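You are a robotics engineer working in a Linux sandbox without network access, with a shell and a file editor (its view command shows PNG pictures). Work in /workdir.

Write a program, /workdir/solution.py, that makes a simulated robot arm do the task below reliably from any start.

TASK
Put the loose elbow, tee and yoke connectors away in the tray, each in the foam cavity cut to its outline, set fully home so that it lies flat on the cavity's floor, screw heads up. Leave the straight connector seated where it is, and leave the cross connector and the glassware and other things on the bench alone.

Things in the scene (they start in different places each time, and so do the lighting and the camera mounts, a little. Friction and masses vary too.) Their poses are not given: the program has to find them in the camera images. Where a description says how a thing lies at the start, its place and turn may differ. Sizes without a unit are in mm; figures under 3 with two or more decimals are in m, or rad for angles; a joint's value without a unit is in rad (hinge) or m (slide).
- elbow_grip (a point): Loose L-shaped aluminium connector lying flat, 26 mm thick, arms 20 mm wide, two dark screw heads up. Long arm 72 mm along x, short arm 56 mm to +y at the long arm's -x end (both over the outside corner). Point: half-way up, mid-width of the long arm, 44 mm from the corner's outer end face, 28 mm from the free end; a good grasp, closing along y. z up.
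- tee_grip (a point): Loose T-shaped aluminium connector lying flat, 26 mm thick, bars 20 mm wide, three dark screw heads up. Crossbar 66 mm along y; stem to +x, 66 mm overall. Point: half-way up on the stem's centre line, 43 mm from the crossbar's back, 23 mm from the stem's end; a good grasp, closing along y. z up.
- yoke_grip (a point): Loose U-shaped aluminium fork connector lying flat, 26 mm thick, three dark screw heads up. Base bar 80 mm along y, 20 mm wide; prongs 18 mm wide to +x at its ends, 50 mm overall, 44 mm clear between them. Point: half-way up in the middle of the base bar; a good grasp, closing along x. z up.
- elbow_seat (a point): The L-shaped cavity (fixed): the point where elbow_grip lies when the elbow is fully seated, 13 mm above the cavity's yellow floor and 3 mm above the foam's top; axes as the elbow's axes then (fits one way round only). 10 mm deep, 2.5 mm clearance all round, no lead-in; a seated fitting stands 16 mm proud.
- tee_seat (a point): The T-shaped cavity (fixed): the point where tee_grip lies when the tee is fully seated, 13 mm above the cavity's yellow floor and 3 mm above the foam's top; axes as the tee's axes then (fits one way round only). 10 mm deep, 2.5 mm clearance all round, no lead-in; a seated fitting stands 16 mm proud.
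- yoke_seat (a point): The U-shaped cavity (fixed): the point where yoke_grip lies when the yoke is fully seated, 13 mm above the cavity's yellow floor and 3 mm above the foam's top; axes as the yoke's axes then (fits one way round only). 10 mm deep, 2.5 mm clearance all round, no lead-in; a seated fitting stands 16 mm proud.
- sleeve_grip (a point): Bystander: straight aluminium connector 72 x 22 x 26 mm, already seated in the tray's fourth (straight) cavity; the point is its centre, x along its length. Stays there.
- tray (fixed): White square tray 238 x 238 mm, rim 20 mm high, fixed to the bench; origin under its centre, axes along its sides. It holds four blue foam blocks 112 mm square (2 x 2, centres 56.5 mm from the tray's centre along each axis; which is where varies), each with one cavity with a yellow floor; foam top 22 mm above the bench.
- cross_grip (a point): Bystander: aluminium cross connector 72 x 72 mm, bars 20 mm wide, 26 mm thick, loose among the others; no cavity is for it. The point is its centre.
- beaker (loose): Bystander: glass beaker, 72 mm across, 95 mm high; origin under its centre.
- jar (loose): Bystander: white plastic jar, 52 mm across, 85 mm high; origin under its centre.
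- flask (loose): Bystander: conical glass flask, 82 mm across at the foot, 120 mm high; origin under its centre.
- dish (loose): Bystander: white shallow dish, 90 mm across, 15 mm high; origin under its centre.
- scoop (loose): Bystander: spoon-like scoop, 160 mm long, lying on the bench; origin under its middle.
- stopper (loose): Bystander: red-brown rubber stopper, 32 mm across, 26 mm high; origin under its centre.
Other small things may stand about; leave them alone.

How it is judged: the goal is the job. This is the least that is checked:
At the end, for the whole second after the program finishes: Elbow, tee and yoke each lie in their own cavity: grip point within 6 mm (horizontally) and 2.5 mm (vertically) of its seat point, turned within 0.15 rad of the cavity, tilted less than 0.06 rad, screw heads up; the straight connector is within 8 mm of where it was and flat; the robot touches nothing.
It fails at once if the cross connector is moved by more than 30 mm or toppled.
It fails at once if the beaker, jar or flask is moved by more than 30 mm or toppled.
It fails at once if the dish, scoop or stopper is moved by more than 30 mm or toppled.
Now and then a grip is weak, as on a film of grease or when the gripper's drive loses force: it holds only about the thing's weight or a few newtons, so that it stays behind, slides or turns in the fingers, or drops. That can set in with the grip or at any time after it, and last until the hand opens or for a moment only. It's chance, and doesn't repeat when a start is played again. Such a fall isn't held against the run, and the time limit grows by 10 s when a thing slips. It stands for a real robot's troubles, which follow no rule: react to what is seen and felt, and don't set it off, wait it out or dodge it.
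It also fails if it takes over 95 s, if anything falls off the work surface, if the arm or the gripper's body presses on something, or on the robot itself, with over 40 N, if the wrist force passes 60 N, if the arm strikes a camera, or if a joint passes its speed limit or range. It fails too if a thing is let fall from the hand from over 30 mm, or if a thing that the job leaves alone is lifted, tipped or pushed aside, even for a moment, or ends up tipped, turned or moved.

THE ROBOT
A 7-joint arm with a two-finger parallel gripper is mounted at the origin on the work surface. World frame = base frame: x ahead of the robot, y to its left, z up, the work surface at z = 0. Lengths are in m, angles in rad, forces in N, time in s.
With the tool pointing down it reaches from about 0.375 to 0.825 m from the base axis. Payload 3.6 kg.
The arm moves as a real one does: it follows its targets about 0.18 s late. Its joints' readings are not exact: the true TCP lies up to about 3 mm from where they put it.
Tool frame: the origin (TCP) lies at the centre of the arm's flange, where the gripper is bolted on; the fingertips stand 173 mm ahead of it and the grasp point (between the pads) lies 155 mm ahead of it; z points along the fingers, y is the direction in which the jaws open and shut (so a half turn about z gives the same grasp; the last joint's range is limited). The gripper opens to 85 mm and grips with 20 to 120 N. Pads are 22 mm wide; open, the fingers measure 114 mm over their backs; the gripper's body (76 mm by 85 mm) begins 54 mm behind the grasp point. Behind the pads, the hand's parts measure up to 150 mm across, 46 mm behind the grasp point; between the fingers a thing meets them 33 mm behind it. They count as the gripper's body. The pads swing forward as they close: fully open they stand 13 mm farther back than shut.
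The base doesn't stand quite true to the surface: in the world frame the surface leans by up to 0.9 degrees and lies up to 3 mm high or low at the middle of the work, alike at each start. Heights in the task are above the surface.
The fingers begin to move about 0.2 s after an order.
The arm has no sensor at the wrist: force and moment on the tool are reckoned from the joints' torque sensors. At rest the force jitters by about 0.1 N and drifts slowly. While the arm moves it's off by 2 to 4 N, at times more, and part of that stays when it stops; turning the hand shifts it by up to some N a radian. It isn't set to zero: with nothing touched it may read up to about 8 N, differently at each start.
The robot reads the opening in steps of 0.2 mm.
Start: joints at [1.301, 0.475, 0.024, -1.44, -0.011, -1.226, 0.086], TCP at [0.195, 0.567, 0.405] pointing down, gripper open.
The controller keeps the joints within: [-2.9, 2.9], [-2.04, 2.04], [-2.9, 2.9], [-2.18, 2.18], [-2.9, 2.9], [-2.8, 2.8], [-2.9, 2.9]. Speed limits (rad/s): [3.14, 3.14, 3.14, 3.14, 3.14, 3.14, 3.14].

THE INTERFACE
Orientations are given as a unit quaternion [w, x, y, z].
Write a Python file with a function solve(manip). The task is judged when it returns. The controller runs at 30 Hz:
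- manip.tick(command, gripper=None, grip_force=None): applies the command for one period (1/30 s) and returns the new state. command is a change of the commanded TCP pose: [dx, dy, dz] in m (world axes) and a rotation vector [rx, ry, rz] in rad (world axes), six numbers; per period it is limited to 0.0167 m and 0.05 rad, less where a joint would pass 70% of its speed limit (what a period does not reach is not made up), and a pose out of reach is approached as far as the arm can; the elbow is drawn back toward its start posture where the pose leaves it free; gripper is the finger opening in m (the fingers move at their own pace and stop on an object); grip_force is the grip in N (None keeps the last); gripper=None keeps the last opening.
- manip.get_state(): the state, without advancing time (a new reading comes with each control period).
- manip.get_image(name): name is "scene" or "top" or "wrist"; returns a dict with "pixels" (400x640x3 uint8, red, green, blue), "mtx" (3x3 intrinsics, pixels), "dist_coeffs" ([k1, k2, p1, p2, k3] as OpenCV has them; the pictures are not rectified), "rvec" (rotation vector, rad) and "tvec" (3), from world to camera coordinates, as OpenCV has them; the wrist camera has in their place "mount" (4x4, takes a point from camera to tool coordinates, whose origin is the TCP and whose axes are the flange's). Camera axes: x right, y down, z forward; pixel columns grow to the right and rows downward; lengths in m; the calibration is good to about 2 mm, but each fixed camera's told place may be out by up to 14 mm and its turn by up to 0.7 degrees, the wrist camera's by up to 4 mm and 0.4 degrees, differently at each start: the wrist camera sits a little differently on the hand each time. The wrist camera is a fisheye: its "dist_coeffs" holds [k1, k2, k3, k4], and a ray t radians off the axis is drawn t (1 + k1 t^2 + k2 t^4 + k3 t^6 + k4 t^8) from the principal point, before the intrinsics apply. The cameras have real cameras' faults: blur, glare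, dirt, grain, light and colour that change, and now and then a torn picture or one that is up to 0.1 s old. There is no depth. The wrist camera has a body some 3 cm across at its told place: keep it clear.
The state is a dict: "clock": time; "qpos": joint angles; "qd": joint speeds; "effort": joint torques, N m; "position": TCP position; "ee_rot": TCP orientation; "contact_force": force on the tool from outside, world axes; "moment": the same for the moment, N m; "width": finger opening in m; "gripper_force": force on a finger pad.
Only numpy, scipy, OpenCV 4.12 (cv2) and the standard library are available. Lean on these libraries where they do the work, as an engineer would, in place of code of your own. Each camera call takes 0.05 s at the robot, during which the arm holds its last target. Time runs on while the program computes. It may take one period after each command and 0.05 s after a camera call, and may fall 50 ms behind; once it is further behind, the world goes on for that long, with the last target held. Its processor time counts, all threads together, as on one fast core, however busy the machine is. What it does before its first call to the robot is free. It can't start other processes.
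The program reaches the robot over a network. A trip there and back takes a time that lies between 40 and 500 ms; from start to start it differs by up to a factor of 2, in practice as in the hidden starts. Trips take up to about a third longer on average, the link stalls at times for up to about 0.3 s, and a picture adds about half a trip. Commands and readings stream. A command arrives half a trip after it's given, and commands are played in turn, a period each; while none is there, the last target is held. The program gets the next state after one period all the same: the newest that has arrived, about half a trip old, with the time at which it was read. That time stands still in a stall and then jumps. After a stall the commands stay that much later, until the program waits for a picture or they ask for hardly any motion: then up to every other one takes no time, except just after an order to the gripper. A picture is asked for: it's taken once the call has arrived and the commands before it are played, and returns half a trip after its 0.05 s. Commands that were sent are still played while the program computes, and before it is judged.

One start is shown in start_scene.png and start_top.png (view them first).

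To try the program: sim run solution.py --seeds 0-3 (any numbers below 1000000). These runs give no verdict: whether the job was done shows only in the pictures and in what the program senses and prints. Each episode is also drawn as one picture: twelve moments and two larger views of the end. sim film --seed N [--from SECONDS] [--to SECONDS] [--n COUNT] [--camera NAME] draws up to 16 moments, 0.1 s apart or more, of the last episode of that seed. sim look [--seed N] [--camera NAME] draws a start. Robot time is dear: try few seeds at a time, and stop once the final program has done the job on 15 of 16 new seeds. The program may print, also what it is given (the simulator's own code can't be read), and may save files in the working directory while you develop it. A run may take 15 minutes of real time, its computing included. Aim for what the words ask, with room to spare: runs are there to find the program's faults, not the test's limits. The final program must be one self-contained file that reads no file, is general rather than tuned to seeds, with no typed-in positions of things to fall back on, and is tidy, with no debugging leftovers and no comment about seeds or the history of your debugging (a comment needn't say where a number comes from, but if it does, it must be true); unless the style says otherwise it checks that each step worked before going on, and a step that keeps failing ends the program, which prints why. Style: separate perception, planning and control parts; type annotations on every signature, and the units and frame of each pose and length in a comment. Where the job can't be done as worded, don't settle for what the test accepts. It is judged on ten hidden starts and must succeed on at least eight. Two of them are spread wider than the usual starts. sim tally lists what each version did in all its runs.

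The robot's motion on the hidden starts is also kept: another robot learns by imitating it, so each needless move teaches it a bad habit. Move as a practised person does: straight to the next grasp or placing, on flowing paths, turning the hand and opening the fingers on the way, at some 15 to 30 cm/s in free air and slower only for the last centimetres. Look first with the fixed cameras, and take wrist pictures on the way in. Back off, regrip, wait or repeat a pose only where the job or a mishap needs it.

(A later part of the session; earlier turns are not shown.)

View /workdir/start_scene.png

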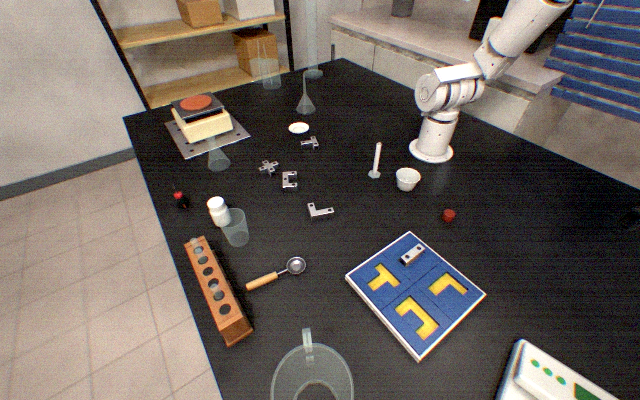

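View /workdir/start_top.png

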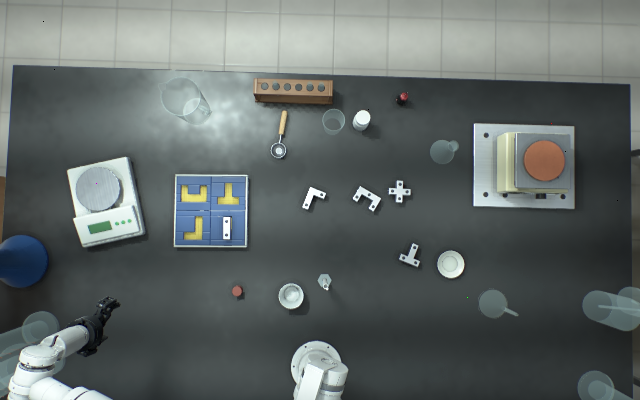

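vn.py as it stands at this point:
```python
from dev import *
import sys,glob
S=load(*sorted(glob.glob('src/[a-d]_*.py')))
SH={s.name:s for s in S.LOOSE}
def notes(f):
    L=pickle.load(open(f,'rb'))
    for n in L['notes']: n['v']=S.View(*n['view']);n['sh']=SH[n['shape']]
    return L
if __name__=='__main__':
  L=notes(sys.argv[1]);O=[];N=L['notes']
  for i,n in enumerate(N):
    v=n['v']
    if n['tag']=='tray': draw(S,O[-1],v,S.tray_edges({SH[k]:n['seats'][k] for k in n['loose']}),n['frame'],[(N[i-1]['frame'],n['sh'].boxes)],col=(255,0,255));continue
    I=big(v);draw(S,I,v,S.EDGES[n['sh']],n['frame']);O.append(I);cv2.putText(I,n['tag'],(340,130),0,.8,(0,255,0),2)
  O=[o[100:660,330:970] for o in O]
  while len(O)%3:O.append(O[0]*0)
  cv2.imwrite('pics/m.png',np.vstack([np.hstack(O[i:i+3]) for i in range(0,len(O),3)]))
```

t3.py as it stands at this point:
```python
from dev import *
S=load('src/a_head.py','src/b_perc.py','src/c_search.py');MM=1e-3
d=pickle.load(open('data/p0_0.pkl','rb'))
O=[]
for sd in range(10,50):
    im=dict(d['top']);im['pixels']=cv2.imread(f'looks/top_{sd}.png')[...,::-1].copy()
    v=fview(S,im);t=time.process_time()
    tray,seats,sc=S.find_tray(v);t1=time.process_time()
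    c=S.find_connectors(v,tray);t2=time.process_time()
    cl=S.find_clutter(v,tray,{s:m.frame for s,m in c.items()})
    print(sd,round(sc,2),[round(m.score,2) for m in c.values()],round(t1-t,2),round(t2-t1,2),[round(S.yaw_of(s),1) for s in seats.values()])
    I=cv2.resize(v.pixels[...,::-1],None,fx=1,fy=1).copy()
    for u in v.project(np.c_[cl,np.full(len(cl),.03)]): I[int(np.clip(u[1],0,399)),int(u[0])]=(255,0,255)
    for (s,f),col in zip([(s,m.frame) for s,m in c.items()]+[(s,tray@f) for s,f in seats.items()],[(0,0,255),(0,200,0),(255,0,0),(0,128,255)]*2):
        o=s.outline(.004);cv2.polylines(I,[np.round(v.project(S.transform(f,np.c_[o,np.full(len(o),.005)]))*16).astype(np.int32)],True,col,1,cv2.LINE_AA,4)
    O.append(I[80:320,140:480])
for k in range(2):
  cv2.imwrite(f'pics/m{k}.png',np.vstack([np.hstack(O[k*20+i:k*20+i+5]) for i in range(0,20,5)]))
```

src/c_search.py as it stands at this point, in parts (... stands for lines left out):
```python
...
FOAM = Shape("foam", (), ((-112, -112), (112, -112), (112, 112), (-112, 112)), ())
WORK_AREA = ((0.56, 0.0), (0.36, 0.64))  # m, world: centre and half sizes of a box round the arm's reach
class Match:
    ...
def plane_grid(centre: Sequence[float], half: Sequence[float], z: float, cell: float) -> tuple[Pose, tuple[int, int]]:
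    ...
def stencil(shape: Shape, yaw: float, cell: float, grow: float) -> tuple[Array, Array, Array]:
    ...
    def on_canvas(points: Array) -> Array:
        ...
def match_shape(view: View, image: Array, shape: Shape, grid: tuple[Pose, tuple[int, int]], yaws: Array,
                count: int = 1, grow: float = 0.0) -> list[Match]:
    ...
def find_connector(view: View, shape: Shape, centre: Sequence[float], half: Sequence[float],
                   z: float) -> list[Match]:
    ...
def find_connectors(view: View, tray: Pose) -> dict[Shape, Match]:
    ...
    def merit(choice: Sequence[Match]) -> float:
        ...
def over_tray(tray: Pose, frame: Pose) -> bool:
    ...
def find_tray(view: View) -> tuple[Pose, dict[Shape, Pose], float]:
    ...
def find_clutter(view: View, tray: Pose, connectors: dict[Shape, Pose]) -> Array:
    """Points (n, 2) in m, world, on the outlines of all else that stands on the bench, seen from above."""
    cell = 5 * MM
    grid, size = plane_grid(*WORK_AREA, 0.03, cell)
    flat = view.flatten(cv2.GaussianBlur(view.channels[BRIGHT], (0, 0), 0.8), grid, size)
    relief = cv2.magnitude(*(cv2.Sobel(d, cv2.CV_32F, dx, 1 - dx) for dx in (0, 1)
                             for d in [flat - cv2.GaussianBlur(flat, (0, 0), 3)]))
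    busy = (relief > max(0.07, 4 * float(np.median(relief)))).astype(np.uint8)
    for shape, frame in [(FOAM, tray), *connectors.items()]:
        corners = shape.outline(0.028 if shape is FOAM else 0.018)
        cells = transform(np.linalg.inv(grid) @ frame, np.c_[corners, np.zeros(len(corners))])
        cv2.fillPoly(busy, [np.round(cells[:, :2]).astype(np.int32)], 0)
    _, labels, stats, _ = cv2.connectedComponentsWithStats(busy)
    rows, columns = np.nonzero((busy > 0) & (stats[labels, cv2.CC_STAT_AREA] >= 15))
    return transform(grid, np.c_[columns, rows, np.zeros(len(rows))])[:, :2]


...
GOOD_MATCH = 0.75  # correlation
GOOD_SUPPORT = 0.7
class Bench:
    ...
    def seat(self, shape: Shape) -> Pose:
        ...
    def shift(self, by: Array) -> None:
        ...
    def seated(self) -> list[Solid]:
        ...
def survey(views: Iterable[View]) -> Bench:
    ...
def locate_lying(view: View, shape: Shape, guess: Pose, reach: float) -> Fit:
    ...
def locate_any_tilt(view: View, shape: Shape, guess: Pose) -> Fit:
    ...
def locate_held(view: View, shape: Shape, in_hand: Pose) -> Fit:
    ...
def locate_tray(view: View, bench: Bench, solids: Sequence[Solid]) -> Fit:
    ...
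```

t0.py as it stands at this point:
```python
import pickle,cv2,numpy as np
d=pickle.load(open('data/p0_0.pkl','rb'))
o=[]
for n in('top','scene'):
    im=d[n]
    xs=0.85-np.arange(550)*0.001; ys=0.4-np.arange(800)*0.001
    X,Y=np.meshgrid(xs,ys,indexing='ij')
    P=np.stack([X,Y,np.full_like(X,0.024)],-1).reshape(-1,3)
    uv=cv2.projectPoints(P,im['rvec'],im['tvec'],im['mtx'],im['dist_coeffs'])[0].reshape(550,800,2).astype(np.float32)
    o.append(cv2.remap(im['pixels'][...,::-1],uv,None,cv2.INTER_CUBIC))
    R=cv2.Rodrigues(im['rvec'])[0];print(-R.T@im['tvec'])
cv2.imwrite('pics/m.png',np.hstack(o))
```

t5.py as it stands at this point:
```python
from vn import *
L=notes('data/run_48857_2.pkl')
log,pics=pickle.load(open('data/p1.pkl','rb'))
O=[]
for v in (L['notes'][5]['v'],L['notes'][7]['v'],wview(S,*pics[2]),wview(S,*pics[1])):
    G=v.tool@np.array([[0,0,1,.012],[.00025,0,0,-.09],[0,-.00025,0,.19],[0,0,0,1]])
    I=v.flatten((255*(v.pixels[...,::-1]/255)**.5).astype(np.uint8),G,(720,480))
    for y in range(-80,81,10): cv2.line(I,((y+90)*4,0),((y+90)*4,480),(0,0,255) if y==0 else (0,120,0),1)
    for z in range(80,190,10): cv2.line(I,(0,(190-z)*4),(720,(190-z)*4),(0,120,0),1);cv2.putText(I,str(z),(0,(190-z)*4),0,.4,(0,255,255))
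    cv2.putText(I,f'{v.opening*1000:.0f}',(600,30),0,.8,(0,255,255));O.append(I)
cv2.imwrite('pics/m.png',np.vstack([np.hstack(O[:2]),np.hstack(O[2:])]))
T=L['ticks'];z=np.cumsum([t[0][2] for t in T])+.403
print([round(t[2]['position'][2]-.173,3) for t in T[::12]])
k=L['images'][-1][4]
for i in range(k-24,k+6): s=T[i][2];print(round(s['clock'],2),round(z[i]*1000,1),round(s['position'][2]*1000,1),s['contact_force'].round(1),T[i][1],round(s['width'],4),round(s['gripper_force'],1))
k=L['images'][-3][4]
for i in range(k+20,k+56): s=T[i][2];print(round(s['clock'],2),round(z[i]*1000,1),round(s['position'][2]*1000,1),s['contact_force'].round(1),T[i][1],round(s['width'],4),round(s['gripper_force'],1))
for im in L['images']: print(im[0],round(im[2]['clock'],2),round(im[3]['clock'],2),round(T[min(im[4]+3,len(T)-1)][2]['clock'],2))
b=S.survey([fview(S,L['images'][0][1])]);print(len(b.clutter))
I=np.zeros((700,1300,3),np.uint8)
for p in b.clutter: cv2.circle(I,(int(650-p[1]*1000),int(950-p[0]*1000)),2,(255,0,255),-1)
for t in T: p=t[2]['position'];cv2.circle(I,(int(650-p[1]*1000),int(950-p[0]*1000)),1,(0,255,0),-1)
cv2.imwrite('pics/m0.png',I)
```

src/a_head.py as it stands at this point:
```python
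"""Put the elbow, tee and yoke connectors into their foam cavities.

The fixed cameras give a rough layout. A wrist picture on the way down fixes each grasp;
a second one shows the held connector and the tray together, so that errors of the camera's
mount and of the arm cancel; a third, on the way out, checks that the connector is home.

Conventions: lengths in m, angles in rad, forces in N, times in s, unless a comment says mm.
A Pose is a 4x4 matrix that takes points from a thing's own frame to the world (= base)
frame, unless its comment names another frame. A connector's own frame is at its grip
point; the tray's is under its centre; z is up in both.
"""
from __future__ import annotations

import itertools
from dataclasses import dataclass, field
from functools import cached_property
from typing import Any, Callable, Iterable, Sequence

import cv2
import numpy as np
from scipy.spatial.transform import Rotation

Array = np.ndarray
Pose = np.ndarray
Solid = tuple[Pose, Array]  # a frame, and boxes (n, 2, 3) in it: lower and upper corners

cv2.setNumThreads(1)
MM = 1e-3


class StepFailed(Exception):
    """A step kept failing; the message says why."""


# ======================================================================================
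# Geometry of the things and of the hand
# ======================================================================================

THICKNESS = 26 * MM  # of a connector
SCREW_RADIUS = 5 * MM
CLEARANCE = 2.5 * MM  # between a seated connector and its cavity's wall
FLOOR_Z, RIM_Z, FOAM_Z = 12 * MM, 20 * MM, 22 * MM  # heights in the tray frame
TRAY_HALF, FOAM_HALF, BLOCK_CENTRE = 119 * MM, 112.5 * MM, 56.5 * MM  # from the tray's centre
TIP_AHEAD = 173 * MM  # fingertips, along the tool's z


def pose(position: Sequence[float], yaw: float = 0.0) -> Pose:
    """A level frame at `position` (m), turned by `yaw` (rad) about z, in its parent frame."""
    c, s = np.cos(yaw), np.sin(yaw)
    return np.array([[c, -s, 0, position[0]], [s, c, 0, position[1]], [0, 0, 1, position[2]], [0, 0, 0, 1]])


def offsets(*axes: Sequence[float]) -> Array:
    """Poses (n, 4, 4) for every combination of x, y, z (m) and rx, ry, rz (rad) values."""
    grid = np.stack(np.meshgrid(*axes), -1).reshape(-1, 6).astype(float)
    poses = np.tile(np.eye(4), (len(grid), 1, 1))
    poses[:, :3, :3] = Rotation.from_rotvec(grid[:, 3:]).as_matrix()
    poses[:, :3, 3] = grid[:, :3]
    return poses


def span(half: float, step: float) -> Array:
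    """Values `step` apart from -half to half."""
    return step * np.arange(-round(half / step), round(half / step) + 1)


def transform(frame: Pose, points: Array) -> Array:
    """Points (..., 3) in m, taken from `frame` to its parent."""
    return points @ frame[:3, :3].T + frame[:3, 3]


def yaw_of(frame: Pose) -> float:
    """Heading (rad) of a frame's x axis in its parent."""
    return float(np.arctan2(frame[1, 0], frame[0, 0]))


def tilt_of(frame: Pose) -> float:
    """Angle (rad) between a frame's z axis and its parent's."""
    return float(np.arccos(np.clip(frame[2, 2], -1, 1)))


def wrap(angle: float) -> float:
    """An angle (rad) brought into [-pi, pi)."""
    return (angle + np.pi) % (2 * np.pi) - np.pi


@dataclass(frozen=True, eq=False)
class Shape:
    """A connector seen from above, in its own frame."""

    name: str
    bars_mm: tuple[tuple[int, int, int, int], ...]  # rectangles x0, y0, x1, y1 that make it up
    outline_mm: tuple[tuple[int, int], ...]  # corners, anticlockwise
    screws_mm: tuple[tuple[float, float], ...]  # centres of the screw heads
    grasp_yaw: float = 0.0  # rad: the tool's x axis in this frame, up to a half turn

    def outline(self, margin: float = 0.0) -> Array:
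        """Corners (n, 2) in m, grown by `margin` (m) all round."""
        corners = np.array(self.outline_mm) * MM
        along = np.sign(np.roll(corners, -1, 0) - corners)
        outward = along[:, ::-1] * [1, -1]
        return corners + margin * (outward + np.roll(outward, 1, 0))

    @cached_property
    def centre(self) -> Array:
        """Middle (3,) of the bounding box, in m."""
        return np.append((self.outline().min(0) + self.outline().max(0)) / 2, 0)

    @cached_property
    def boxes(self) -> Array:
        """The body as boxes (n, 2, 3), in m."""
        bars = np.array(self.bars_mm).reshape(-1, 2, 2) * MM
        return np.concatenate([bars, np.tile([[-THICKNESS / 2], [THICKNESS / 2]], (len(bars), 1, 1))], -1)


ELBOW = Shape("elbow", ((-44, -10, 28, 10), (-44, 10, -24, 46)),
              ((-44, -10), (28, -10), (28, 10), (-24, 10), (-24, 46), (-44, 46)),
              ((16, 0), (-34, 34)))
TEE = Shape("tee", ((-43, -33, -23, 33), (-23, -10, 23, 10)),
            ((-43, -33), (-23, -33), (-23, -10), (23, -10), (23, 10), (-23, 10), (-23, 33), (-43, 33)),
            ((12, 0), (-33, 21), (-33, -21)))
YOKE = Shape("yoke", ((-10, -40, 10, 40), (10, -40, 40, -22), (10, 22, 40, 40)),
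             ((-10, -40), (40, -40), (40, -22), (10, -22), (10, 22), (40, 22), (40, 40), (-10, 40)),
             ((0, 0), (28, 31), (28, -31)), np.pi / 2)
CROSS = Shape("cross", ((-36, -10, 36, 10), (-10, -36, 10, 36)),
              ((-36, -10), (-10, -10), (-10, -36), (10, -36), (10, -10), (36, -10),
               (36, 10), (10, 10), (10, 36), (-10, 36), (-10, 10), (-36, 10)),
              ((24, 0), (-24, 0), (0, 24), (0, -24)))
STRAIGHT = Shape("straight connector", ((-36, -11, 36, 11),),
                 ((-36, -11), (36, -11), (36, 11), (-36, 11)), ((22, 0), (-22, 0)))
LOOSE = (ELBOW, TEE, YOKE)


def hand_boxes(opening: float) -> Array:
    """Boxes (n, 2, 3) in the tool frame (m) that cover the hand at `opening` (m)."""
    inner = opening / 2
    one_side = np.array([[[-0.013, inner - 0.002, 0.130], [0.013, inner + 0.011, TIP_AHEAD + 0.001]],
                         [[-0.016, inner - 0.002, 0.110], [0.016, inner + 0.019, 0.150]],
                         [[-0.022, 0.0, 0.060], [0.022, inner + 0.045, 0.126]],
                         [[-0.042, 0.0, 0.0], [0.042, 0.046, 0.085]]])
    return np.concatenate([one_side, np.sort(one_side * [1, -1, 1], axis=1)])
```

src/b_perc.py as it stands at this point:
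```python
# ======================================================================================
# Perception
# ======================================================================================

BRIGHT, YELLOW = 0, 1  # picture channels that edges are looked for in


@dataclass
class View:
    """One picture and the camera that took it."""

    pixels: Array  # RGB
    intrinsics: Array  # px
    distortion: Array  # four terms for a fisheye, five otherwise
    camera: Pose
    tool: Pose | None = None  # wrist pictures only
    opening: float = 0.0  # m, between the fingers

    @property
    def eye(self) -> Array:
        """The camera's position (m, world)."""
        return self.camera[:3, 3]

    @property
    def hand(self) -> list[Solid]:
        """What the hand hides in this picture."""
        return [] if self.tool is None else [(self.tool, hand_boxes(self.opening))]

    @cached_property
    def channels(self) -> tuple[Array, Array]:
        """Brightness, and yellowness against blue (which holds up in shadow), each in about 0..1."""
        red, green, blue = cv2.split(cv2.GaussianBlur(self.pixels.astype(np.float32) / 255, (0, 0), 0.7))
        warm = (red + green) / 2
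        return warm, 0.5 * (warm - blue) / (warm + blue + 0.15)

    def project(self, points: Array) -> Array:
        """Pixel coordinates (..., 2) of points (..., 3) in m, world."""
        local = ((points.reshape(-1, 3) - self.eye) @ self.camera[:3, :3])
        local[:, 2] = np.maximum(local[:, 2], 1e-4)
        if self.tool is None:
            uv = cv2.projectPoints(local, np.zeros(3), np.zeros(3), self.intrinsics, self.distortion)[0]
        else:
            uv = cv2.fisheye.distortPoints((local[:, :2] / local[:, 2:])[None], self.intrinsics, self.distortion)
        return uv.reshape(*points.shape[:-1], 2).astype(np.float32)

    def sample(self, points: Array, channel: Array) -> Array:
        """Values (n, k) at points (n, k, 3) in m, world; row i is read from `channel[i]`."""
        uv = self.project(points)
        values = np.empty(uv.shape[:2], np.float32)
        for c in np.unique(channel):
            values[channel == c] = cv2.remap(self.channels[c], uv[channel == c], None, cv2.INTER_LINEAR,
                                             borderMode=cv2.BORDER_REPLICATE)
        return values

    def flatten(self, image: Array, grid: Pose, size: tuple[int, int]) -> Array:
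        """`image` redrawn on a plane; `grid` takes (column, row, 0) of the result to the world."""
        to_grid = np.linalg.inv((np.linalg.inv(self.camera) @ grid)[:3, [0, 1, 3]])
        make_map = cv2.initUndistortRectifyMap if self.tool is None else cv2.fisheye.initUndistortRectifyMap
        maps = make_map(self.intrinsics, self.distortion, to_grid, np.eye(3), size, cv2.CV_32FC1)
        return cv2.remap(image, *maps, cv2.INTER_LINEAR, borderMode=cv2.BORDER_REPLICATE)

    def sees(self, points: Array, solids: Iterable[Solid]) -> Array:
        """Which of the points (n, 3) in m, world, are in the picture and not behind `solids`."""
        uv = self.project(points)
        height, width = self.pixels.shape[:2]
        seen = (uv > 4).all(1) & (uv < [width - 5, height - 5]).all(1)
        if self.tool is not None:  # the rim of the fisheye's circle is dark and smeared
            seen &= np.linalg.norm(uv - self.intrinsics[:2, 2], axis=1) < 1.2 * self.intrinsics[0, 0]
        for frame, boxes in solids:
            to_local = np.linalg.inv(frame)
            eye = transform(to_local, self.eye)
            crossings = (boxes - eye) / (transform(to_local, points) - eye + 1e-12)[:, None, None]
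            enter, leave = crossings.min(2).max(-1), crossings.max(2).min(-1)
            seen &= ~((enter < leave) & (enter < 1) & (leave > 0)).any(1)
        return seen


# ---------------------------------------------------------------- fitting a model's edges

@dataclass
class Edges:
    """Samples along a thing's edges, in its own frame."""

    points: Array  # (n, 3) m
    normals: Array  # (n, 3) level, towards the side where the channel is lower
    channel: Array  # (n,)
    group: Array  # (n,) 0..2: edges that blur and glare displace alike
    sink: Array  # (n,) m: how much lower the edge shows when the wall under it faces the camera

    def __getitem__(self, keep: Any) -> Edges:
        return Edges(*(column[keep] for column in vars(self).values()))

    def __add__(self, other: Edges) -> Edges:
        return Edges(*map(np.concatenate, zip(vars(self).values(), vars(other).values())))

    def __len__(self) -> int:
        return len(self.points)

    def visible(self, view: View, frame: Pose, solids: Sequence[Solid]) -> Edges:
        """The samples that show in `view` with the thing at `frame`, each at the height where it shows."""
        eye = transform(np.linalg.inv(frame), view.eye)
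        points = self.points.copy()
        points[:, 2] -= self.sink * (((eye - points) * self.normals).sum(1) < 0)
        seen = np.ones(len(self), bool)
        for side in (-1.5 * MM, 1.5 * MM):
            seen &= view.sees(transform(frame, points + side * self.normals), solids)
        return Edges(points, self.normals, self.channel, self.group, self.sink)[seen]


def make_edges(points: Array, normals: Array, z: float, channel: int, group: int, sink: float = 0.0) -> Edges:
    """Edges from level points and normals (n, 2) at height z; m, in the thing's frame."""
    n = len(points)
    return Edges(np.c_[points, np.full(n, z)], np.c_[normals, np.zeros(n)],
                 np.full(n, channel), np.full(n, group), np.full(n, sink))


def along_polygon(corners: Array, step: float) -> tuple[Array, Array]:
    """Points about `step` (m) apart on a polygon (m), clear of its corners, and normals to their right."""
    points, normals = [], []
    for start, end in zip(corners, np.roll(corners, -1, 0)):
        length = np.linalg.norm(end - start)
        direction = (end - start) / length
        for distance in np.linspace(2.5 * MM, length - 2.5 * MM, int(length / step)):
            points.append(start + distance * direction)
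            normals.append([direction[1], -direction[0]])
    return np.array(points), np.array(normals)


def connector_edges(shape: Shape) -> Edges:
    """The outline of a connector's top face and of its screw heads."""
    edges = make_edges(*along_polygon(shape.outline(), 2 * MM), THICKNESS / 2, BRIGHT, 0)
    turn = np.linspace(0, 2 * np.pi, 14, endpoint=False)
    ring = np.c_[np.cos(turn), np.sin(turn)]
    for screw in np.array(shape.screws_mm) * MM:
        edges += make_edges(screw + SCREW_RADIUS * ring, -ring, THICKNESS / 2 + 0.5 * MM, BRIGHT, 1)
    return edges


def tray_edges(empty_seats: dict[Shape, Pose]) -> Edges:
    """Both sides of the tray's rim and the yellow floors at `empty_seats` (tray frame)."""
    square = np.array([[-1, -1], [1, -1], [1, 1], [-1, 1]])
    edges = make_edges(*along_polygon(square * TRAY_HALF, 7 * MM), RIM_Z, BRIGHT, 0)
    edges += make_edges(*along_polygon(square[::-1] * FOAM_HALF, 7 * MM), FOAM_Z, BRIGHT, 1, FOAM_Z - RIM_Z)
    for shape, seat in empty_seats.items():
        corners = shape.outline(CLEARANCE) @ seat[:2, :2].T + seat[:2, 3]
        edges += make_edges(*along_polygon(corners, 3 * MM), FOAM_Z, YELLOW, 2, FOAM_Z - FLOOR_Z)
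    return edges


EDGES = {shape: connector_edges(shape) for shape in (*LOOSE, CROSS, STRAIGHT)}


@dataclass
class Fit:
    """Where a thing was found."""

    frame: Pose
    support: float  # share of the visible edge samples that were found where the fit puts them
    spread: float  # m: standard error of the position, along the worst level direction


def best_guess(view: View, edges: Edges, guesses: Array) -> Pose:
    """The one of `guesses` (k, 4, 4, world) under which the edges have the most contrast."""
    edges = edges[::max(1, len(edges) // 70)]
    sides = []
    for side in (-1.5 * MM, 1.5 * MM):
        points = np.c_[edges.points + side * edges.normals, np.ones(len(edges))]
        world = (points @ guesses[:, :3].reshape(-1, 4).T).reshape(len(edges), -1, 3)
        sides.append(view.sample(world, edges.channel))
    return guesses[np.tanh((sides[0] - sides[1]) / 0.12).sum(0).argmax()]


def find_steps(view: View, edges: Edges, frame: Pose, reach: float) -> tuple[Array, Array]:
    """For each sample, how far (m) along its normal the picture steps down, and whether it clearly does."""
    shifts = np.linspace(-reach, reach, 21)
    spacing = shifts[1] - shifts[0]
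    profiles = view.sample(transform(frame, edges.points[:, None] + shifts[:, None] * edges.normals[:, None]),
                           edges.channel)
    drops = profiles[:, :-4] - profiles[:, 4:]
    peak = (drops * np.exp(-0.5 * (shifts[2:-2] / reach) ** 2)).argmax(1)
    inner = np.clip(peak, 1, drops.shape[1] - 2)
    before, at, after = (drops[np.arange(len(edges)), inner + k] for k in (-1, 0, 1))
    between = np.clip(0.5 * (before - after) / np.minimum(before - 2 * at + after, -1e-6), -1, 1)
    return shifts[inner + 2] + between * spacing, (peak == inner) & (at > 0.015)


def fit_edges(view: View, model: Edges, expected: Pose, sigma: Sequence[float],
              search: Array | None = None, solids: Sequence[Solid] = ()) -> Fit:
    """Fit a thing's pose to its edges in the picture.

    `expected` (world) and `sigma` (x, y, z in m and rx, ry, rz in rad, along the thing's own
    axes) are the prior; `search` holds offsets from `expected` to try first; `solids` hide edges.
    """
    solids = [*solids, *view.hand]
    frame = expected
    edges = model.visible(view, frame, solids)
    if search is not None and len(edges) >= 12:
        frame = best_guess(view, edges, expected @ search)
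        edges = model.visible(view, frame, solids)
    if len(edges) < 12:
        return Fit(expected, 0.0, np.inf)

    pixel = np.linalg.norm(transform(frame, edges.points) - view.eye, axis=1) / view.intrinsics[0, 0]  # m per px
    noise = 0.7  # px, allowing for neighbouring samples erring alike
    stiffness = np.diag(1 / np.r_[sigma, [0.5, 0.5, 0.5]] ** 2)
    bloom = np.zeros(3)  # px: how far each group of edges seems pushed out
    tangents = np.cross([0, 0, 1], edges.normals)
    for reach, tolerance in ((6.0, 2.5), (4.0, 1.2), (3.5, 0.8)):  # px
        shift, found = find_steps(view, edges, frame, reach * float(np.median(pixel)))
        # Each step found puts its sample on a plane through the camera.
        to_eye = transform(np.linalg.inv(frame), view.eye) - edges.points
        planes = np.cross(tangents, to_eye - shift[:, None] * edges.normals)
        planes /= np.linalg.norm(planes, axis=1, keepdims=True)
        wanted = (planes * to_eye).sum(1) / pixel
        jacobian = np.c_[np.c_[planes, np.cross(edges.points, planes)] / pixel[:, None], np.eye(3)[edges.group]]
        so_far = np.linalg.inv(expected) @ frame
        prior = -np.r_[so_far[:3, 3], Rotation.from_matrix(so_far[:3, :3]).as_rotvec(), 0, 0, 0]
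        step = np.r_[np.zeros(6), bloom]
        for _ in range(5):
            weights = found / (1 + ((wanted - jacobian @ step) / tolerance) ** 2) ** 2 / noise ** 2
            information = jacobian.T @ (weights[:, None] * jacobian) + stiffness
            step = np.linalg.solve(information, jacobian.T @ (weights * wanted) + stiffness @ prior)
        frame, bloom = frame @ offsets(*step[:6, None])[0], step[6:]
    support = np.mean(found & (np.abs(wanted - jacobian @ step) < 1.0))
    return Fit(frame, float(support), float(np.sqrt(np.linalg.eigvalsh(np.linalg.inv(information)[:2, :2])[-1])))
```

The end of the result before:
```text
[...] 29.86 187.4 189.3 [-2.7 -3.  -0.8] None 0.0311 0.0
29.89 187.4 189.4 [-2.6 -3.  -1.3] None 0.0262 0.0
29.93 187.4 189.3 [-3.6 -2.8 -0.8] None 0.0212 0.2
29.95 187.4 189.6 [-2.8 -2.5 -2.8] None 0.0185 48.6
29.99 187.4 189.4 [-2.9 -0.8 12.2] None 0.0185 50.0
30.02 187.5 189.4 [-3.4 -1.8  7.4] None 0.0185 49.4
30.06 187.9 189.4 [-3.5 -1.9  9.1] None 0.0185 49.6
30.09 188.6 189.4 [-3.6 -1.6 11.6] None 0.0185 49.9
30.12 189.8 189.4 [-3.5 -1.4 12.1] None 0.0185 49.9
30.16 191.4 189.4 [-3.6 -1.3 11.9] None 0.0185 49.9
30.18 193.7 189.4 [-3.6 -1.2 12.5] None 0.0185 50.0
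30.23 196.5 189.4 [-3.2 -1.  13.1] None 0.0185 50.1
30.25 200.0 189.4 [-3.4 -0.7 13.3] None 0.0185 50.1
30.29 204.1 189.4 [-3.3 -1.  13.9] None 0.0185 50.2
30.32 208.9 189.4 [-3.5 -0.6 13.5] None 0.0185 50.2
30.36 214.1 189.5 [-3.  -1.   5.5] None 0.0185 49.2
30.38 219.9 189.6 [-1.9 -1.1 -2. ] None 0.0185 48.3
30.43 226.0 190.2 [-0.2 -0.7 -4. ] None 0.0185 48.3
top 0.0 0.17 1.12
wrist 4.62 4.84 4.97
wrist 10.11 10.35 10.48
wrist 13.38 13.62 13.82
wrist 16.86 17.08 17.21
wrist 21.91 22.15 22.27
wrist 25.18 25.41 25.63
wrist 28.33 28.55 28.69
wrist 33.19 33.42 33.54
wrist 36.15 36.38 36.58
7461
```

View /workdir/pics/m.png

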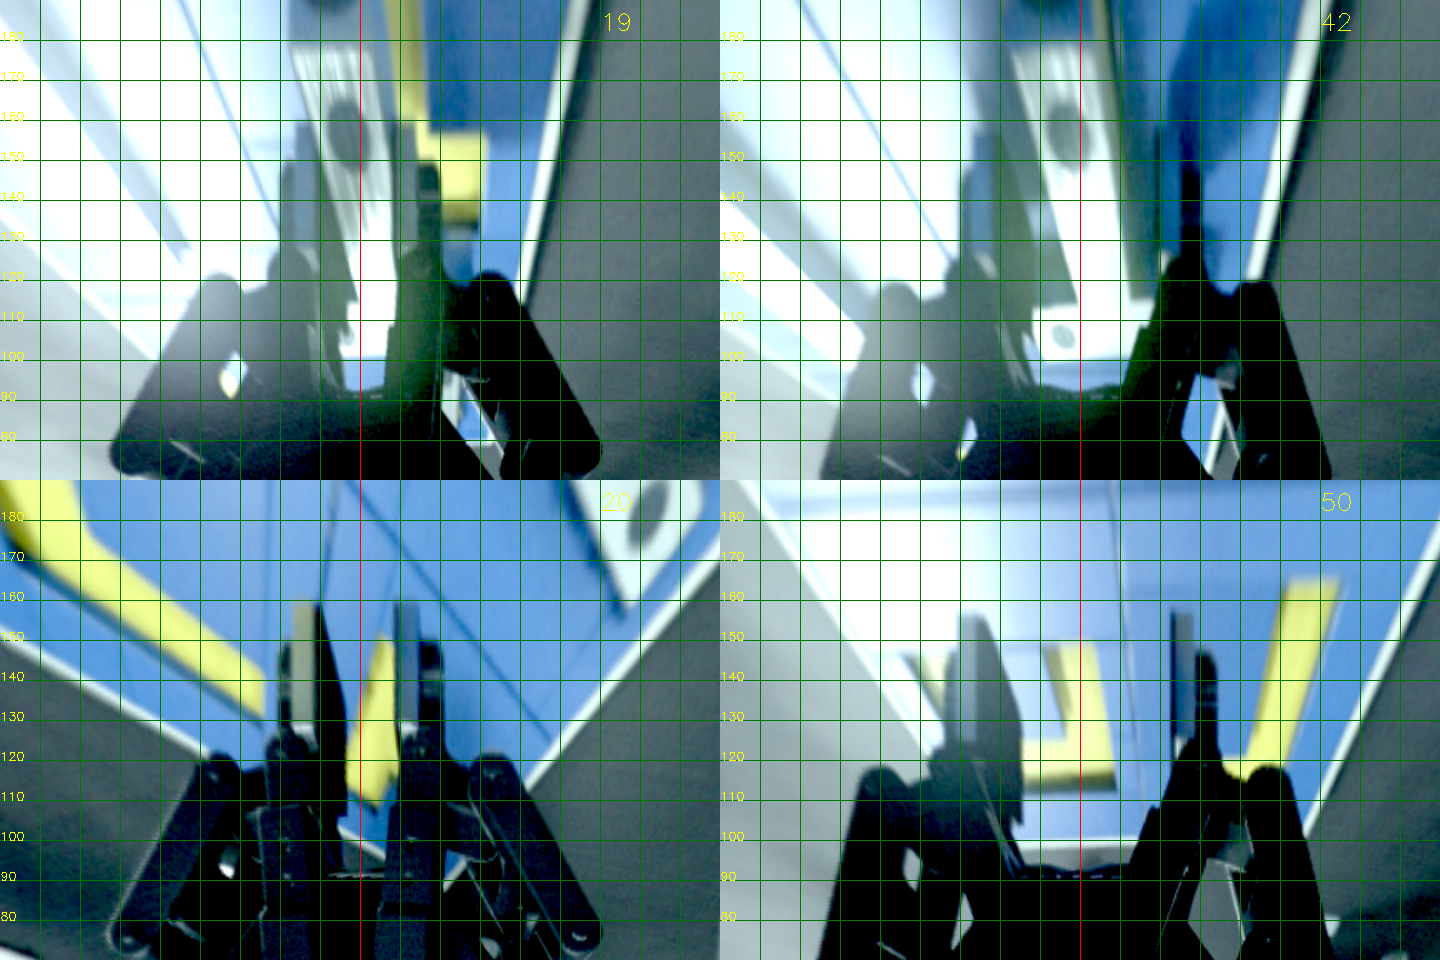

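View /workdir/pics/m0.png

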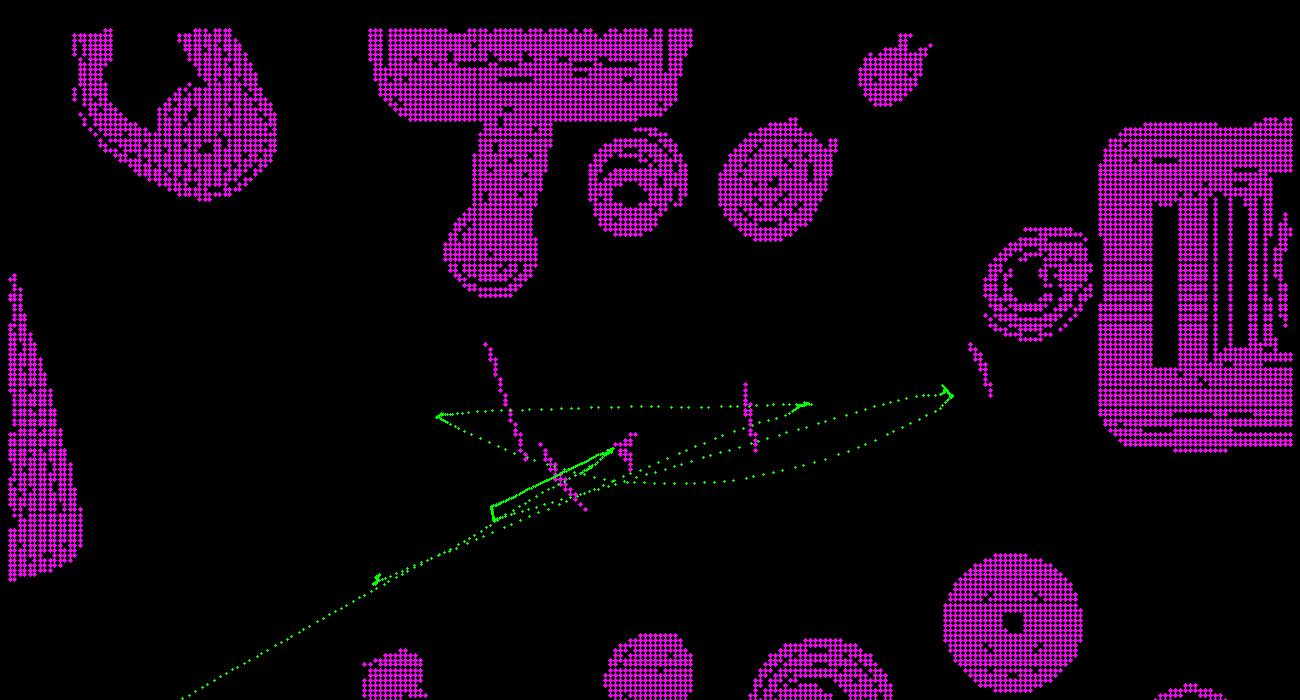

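```bash
cd /workdir; python3 - <<'E'
s=open('src/c_search.py').read()
a=s.index('    flat = view.flatten(cv2.GaussianBlur(view.channels'); b=s.index('    for shape, frame in [(FOAM')
s=s[:a]+'''    flat = cv2.convertScaleAbs(view.flatten(view.channels[BRIGHT], grid, size), alpha=255)
    flat = cv2.GaussianBlur(flat, (0, 0), 0.8)
    lighter = flat.astype(int) - cv2.medianBlur(flat, 31)  # than the bench round it, which shadows are not
    slope = cv2.magnitude(cv2.Sobel(flat, cv2.CV_32F, 1, 0), cv2.Sobel(flat, cv2.CV_32F, 0, 1))
    busy = ((lighter > 7) & (slope > max(25, 3 * np.median(slope)))).astype(np.uint8)
'''+s[b:]
s=s.replace("0.028 if shape is FOAM else 0.018","0.025 if shape is FOAM else 0.018")
open('src/c_search.py','w').write(s)
E
cat > t6.py <<'E'
from vn import *
d=pickle.load(open('data/p0_0.pkl','rb'));O=[];G=[];hi=0;B=[]
for sd in range(10,110):
    im=dict(d['top']);im['pixels']=cv2.imread(f'looks/top_{sd}.png')[...,::-1].copy()
    v=fview(S,im);tray,seats,sc=S.find_tray(v);c={s:m.frame for s,m in S.find_connectors(v,tray).items()}
    cl=S.find_clutter(v,tray,c)
    B.append((sd,tray,{s.name:f for s,f in seats.items()},{s.name:f for s,f in c.items()},cl))
    for s in S.LOOSE:
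        T=np.linalg.inv(c[s]@S.pose([0,0,0],s.grasp_yaw));P=[]
        for o,f in [*c.items(),(S.FOAM,tray)]:
            if o is not s:
                p=S.along_polygon(o.outline(.007 if o is S.FOAM else 0),.002)[0];P.append(S.transform(T@f,np.c_[p,p[:,0]*0]))
        P=np.vstack(P);P=P[abs(P[:,0])<.018];G.append(abs(P[:,1]).min(initial=1))
pickle.dump(B,open('data/B.pkl','wb'))
print(np.sort(G)[:20]*1000)
E
cat > t7.py <<'E'
from vn import *
d=pickle.load(open('data/p0_0.pkl','rb'));O=[];hi=[];W=[]
for sd,tray,seats,c,cl in pickle.load(open('data/B.pkl','rb')):
    v=fview(S,d['top']);I=cv2.imread(f'looks/top_{sd}.png')
    b=S.Bench(tray,{SH[k]:f for k,f in seats.items()},{SH[k]:f for k,f in c.items() if k in SH},cl)
    for u in v.project(np.c_[cl,np.full(len(cl),.03)]): I[int(np.clip(u[1],0,399)),int(u[0])]=(255,0,255)
    h=np.array([.195,.567,.23,1.24,0,0]);h_=0
    while b.loose:
        s,fl=S.next_job(h,b);ih=S.grip(s,fl)
        for f,dz in((b.loose[s],S.LOOK_ABOVE_GRIP),(b.seat(s),S.LOOK_ABOVE_SEAT)):
            g=S.hand_for(f,ih);p=S.route(h,S.raised(g,dz),cl);high=h[2]<.2 and p[:,2].max()>.15;h_+=high;W.append(abs(g[3]-S.bearing(g)))
            cv2.polylines(I,[np.round(v.project(np.c_[p[:,:2],p[:,2]*0+.03])).astype(np.int32)],False,(0,0,255) if high else (0,255,0));h=g
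        del b.loose[s]
    if h_:hi.append((sd,int(h_)))
    O.append((h_,I[80:320,140:480]))
print(hi,np.sort(W)[-12:])
O=[o for h,o in sorted(O,key=lambda o:-o[0])]
cv2.imwrite('pics/m0.png',np.vstack([np.hstack(O[i:i+5]) for i in range(0,20,5)]))
E
export OMP_NUM_THREADS=1; python3 t6.py; python3 t7.py; python3 - <<'E'
from vn import *
L=notes('data/run_48857_2.pkl');T=L['ticks']
for j in (1,4):
  k=L['images'][j][4]
  R=S.pose(L['images'][0][2]['position']);P=L['images'][0][2]['position']+np.cumsum([t[0][:3] for t in T],0)
  for i in range(k-8,k+46,2):
    s=T[i][2];tip=s['position']+Ro.from_quat(s['ee_rot'],scalar_first=True).apply([0,0,.173]);print(round(s['clock'],2),(P[i]-P[k+30])*1000,(tip-P[k+30]+[0,0,.173])*1000)
E
```

View /workdir/pics/m0.png

```text
[37.37 37.7  43.88 45.29 45.78 46.16 49.29 49.4  51.09 52.42 53.09 53.52 55.78 56.62 56.81 57.7  58.19 62.77 64.97 65.09]
[(56, 1), (65, 1), (68, 3)] [2.82 2.83 2.84 2.84 2.84 2.87 2.88 2.88 2.92 2.92 2.96 2.97]
4.39 [-17.22  18.98  58.23] [-21.94  29.35 104.06]
4.45 [-17.22  18.98  55.24] [-19.9   25.78  93.57]
4.53 [-17.22  18.98  54.03] [-18.37  22.78  81.9 ]
4.59 [-17.22  18.98  53.83] [-17.73  21.45  73.47]
4.88 [-17.19  18.94  53.81] [-17.98  20.58  57.11]
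4.94 [-16.36  18.03  53.36] [-18.05  20.46  56.38]
5.02 [-13.77  15.17  51.73] [-18.1   20.36  55.89]
5.08 [-9.59 10.57 48.43] [-18.2   20.44  55.39]
5.14 [-5.09  5.61 43.31] [-18.18  20.9   54.75]
5.22 [-1.73  1.91 36.61] [-17.71  22.16  53.74]
5.28 [-0.21  0.23 28.91] [-17.36  18.77  51.97]
5.35 [ 0.    0.   20.99] [-13.73  13.97  49.  ]
5.42 [ 0.    0.   13.71] [-8.54  9.25 44.59]
5.48 [0.   0.   7.74] [-4.75  5.15 38.92]
5.55 [0.   0.   3.53] [-2.27  1.75 32.35]
5.61 [0.  0.  1.1] [ 0.36 -0.73 26.68]
5.68 [0.   0.   0.14] [ 0.89 -1.24 19.07]
5.75 [0. 0. 0.] [ 0.45 -0.45 12.96]
5.82 [0. 0. 0.] [0.03 0.1  8.35]
5.88 [0. 0. 0.] [-0.28  0.55  5.3 ]
5.94 [0. 0. 0.] [-0.44  0.91  3.72]
6.01 [0. 0. 0.] [-0.67  1.32  2.45]
6.08 [0. 0. 0.] [-1.17  1.9   1.19]
6.14 [0. 0. 0.] [-1.61  2.49  0.28]
6.22 [0. 0. 0.] [-2.04  3.49 -0.35]
6.28 [0.   0.   0.02] [-1.75  3.83 -0.08]
6.35 [0.   0.   0.53] [-1.9   3.05  0.09]
16.62 [ 8.36  7.14 65.26] [  1.13  24.32 112.78]
16.69 [ 8.36  7.14 61.53] [ 1.19 12.06 99.83]
16.76 [ 8.36  7.14 59.76] [ 3.04  8.1  89.25]
16.82 [ 8.36  7.14 59.28] [ 6.14  7.84 80.4 ]
17.11 [ 8.34  7.13 59.24] [10.83  9.74 63.74]
17.18 [ 7.94  6.79 58.74] [10.16  9.2  62.64]
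17.24 [ 6.68  5.71 56.95] [ 9.88  9.13 62.12]
17.32 [ 4.66  3.98 53.31] [ 9.55  8.98 61.67]
17.38 [ 2.47  2.11 47.67] [ 9.05  8.46 61.21]
17.45 [ 0.84  0.72 40.3 ] [ 8.24  7.68 60.19]
17.52 [ 0.1   0.09 31.82] [ 7.02  6.7  58.03]
17.58 [ 0.    0.   23.11] [ 5.5   5.59 54.35]
17.65 [ 0.    0.   15.09] [ 3.86  4.47 49.13]
17.71 [0.   0.   8.52] [ 2.69  3.49 43.59]
17.78 [0.   0.   3.88] [ 1.42  2.26 35.21]
17.85 [0.   0.   1.21] [ 0.5   1.26 27.28]
17.91 [0.   0.   0.16] [ 0.03  0.84 20.63]
17.98 [0. 0. 0.] [-0.17  0.79 14.02]
18.04 [0. 0. 0.] [-0.21  0.86  8.94]
18.12 [0. 0. 0.] [-0.13  0.95  5.22]
18.18 [0. 0. 0.] [0.01 1.02 3.45]
18.25 [0. 0. 0.] [0.12 1.08 2.58]
18.32 [0. 0. 0.] [0.11 1.19 2.12]
18.38 [0. 0. 0.] [0.01 1.29 1.86]
18.45 [0. 0. 0.] [-0.04  1.54  1.66]
18.52 [0.   0.   0.02] [-0.07  1.43  1.87]
18.57 [0.   0.   0.53] [-0.14  1.44  1.88]
```

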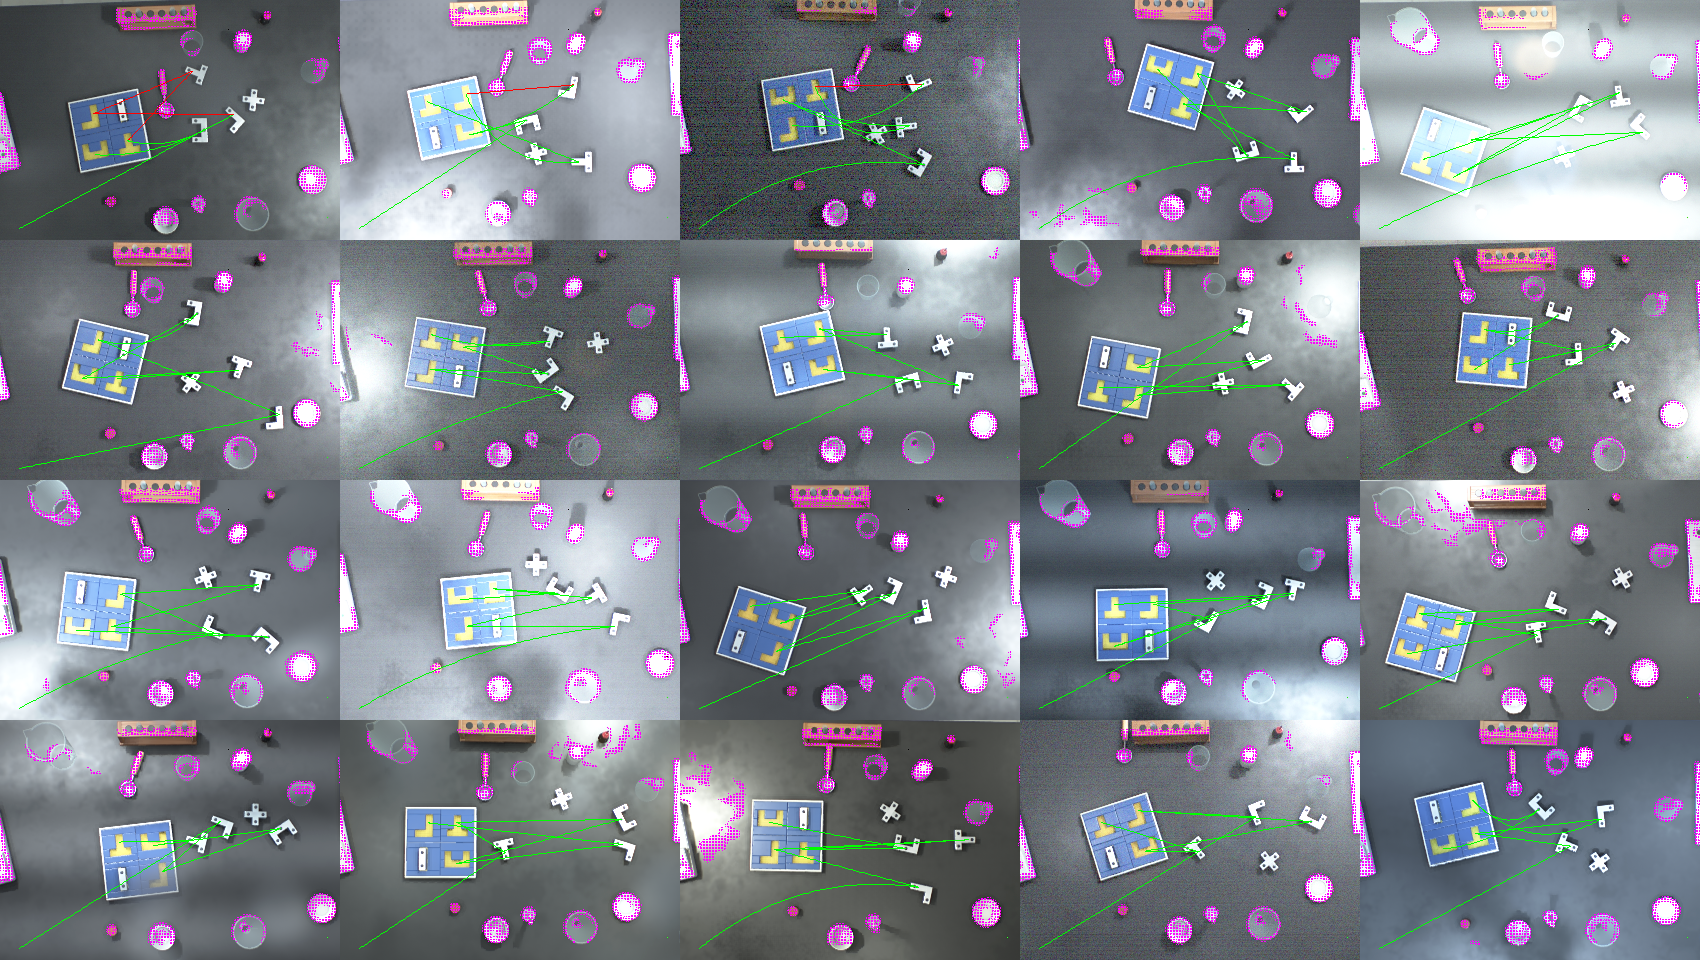

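```bash
cd /workdir; python3 - <<'E'
s=open('src/a_head.py').read()
a=s.index('    one_side = np.array'); b=s.index('    return np.concatenate([one_side')
s=s[:a]+'''    one_side = np.array([[[-0.010, inner + 0.001, 0.115], [0.010, inner + 0.012, 0.170]],
                         [[-0.012, inner, 0.060], [0.012, inner + 0.045, 0.128]],
                         [[-0.012, 0.0, 0.0], [0.012, 0.060, 0.100]]])
'''+s[b:]
s=s.replace("((16, 0), (-34, 34))","((15, 0), (-34, 34))").replace("(28, 31), (28, -31)","(27, 31), (27, -31)")
open('src/a_head.py','w').write(s)
s=open('src/b_perc.py').read()
s=s.replace("""between the fingers
""","""between the fingers
    jaw_shift: float = 0.0  # m along the tool's y: where the fingers' middle shows, by the mount's error
""").replace("[(self.tool, hand_boxes(self.opening))]","[(self.tool @ pose([0, self.jaw_shift, 0]), hand_boxes(self.opening))]")
s=s.replace("return warm, 0.5","return np.minimum(warm, blue), 0.5").replace('"""Brightness, and','"""Whiteness (low for blue and yellow), and').replace(', each in about 0..1."""','."""')
open('src/b_perc.py','w').write(s)
E
cat > t8.py <<'E'
from vn import *
L=notes(sys.argv[1]);O=[]
for n in L['notes']:
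    v=n['v'];sh=n['sh']
    if n['tag']=='tray':continue
    if n['tag']=='lying': ref=n['frame']
    elif n['tag']=='held': ref=n['frame'];js=v.jaw_shift=(np.linalg.inv(v.tool)@ref)[1,3]
    else: ref=n['tray']@n['seats'][sh.name];v.jaw_shift=js
    f=S.fit_edges(v,S.EDGES[sh],ref,(.01,.01,.01,.1,.1,.1),S.offsets(S.span(.006,.002),S.span(.006,.002),[0],[0],[0],[0]))
    d=np.linalg.inv(ref)@f.frame
    print(n['tag'],sh.name,d[:3,3]*1000,Ro.from_matrix(d[:3,:3]).as_rotvec()*1000,round(f.support,2),round(f.spread*1000,2))
    I=big(v);draw(S,I,v,S.EDGES[sh],f.frame);O.append(I[230:660,430:870])
cv2.imwrite('pics/m.png',np.vstack([np.hstack(O[i:i+3]) for i in range(0,len(O),3)]))
E
python3 t8.py data/run_48857_2.pkl
```

View /workdir/pics/m.png

```text
lying elbow [-0.35 -0.11  0.71] [ 0.82 50.55  7.97] 1.0 2.28
held elbow [-4.5   1.14 -5.07] [-16.3   84.28   6.52] 0.84 1.64
seated elbow [ -3.86   1.31 -11.7 ] [-3.88 48.79 -1.22] 0.87 0.96
lying tee [-2.17  0.21 -3.12] [-24.29  52.68  12.61] 0.93 0.99
held tee [-4.88  0.5  -5.71] [-52.22  93.29  19.81] 0.96 1.75
seated tee [-2.87  0.99 -8.7 ] [40.48 38.57 20.27] 0.86 1.49
lying yoke [0.19 0.89 2.2 ] [14.16 16.68 -3.07] 0.97 0.48
held yoke [1.37 0.52 1.93] [ -5.99 -43.77  17.53] 0.94 0.49
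seated yoke [1.41 1.13 1.4 ] [-10.52 -29.05   1.12] 0.95 0.38
```

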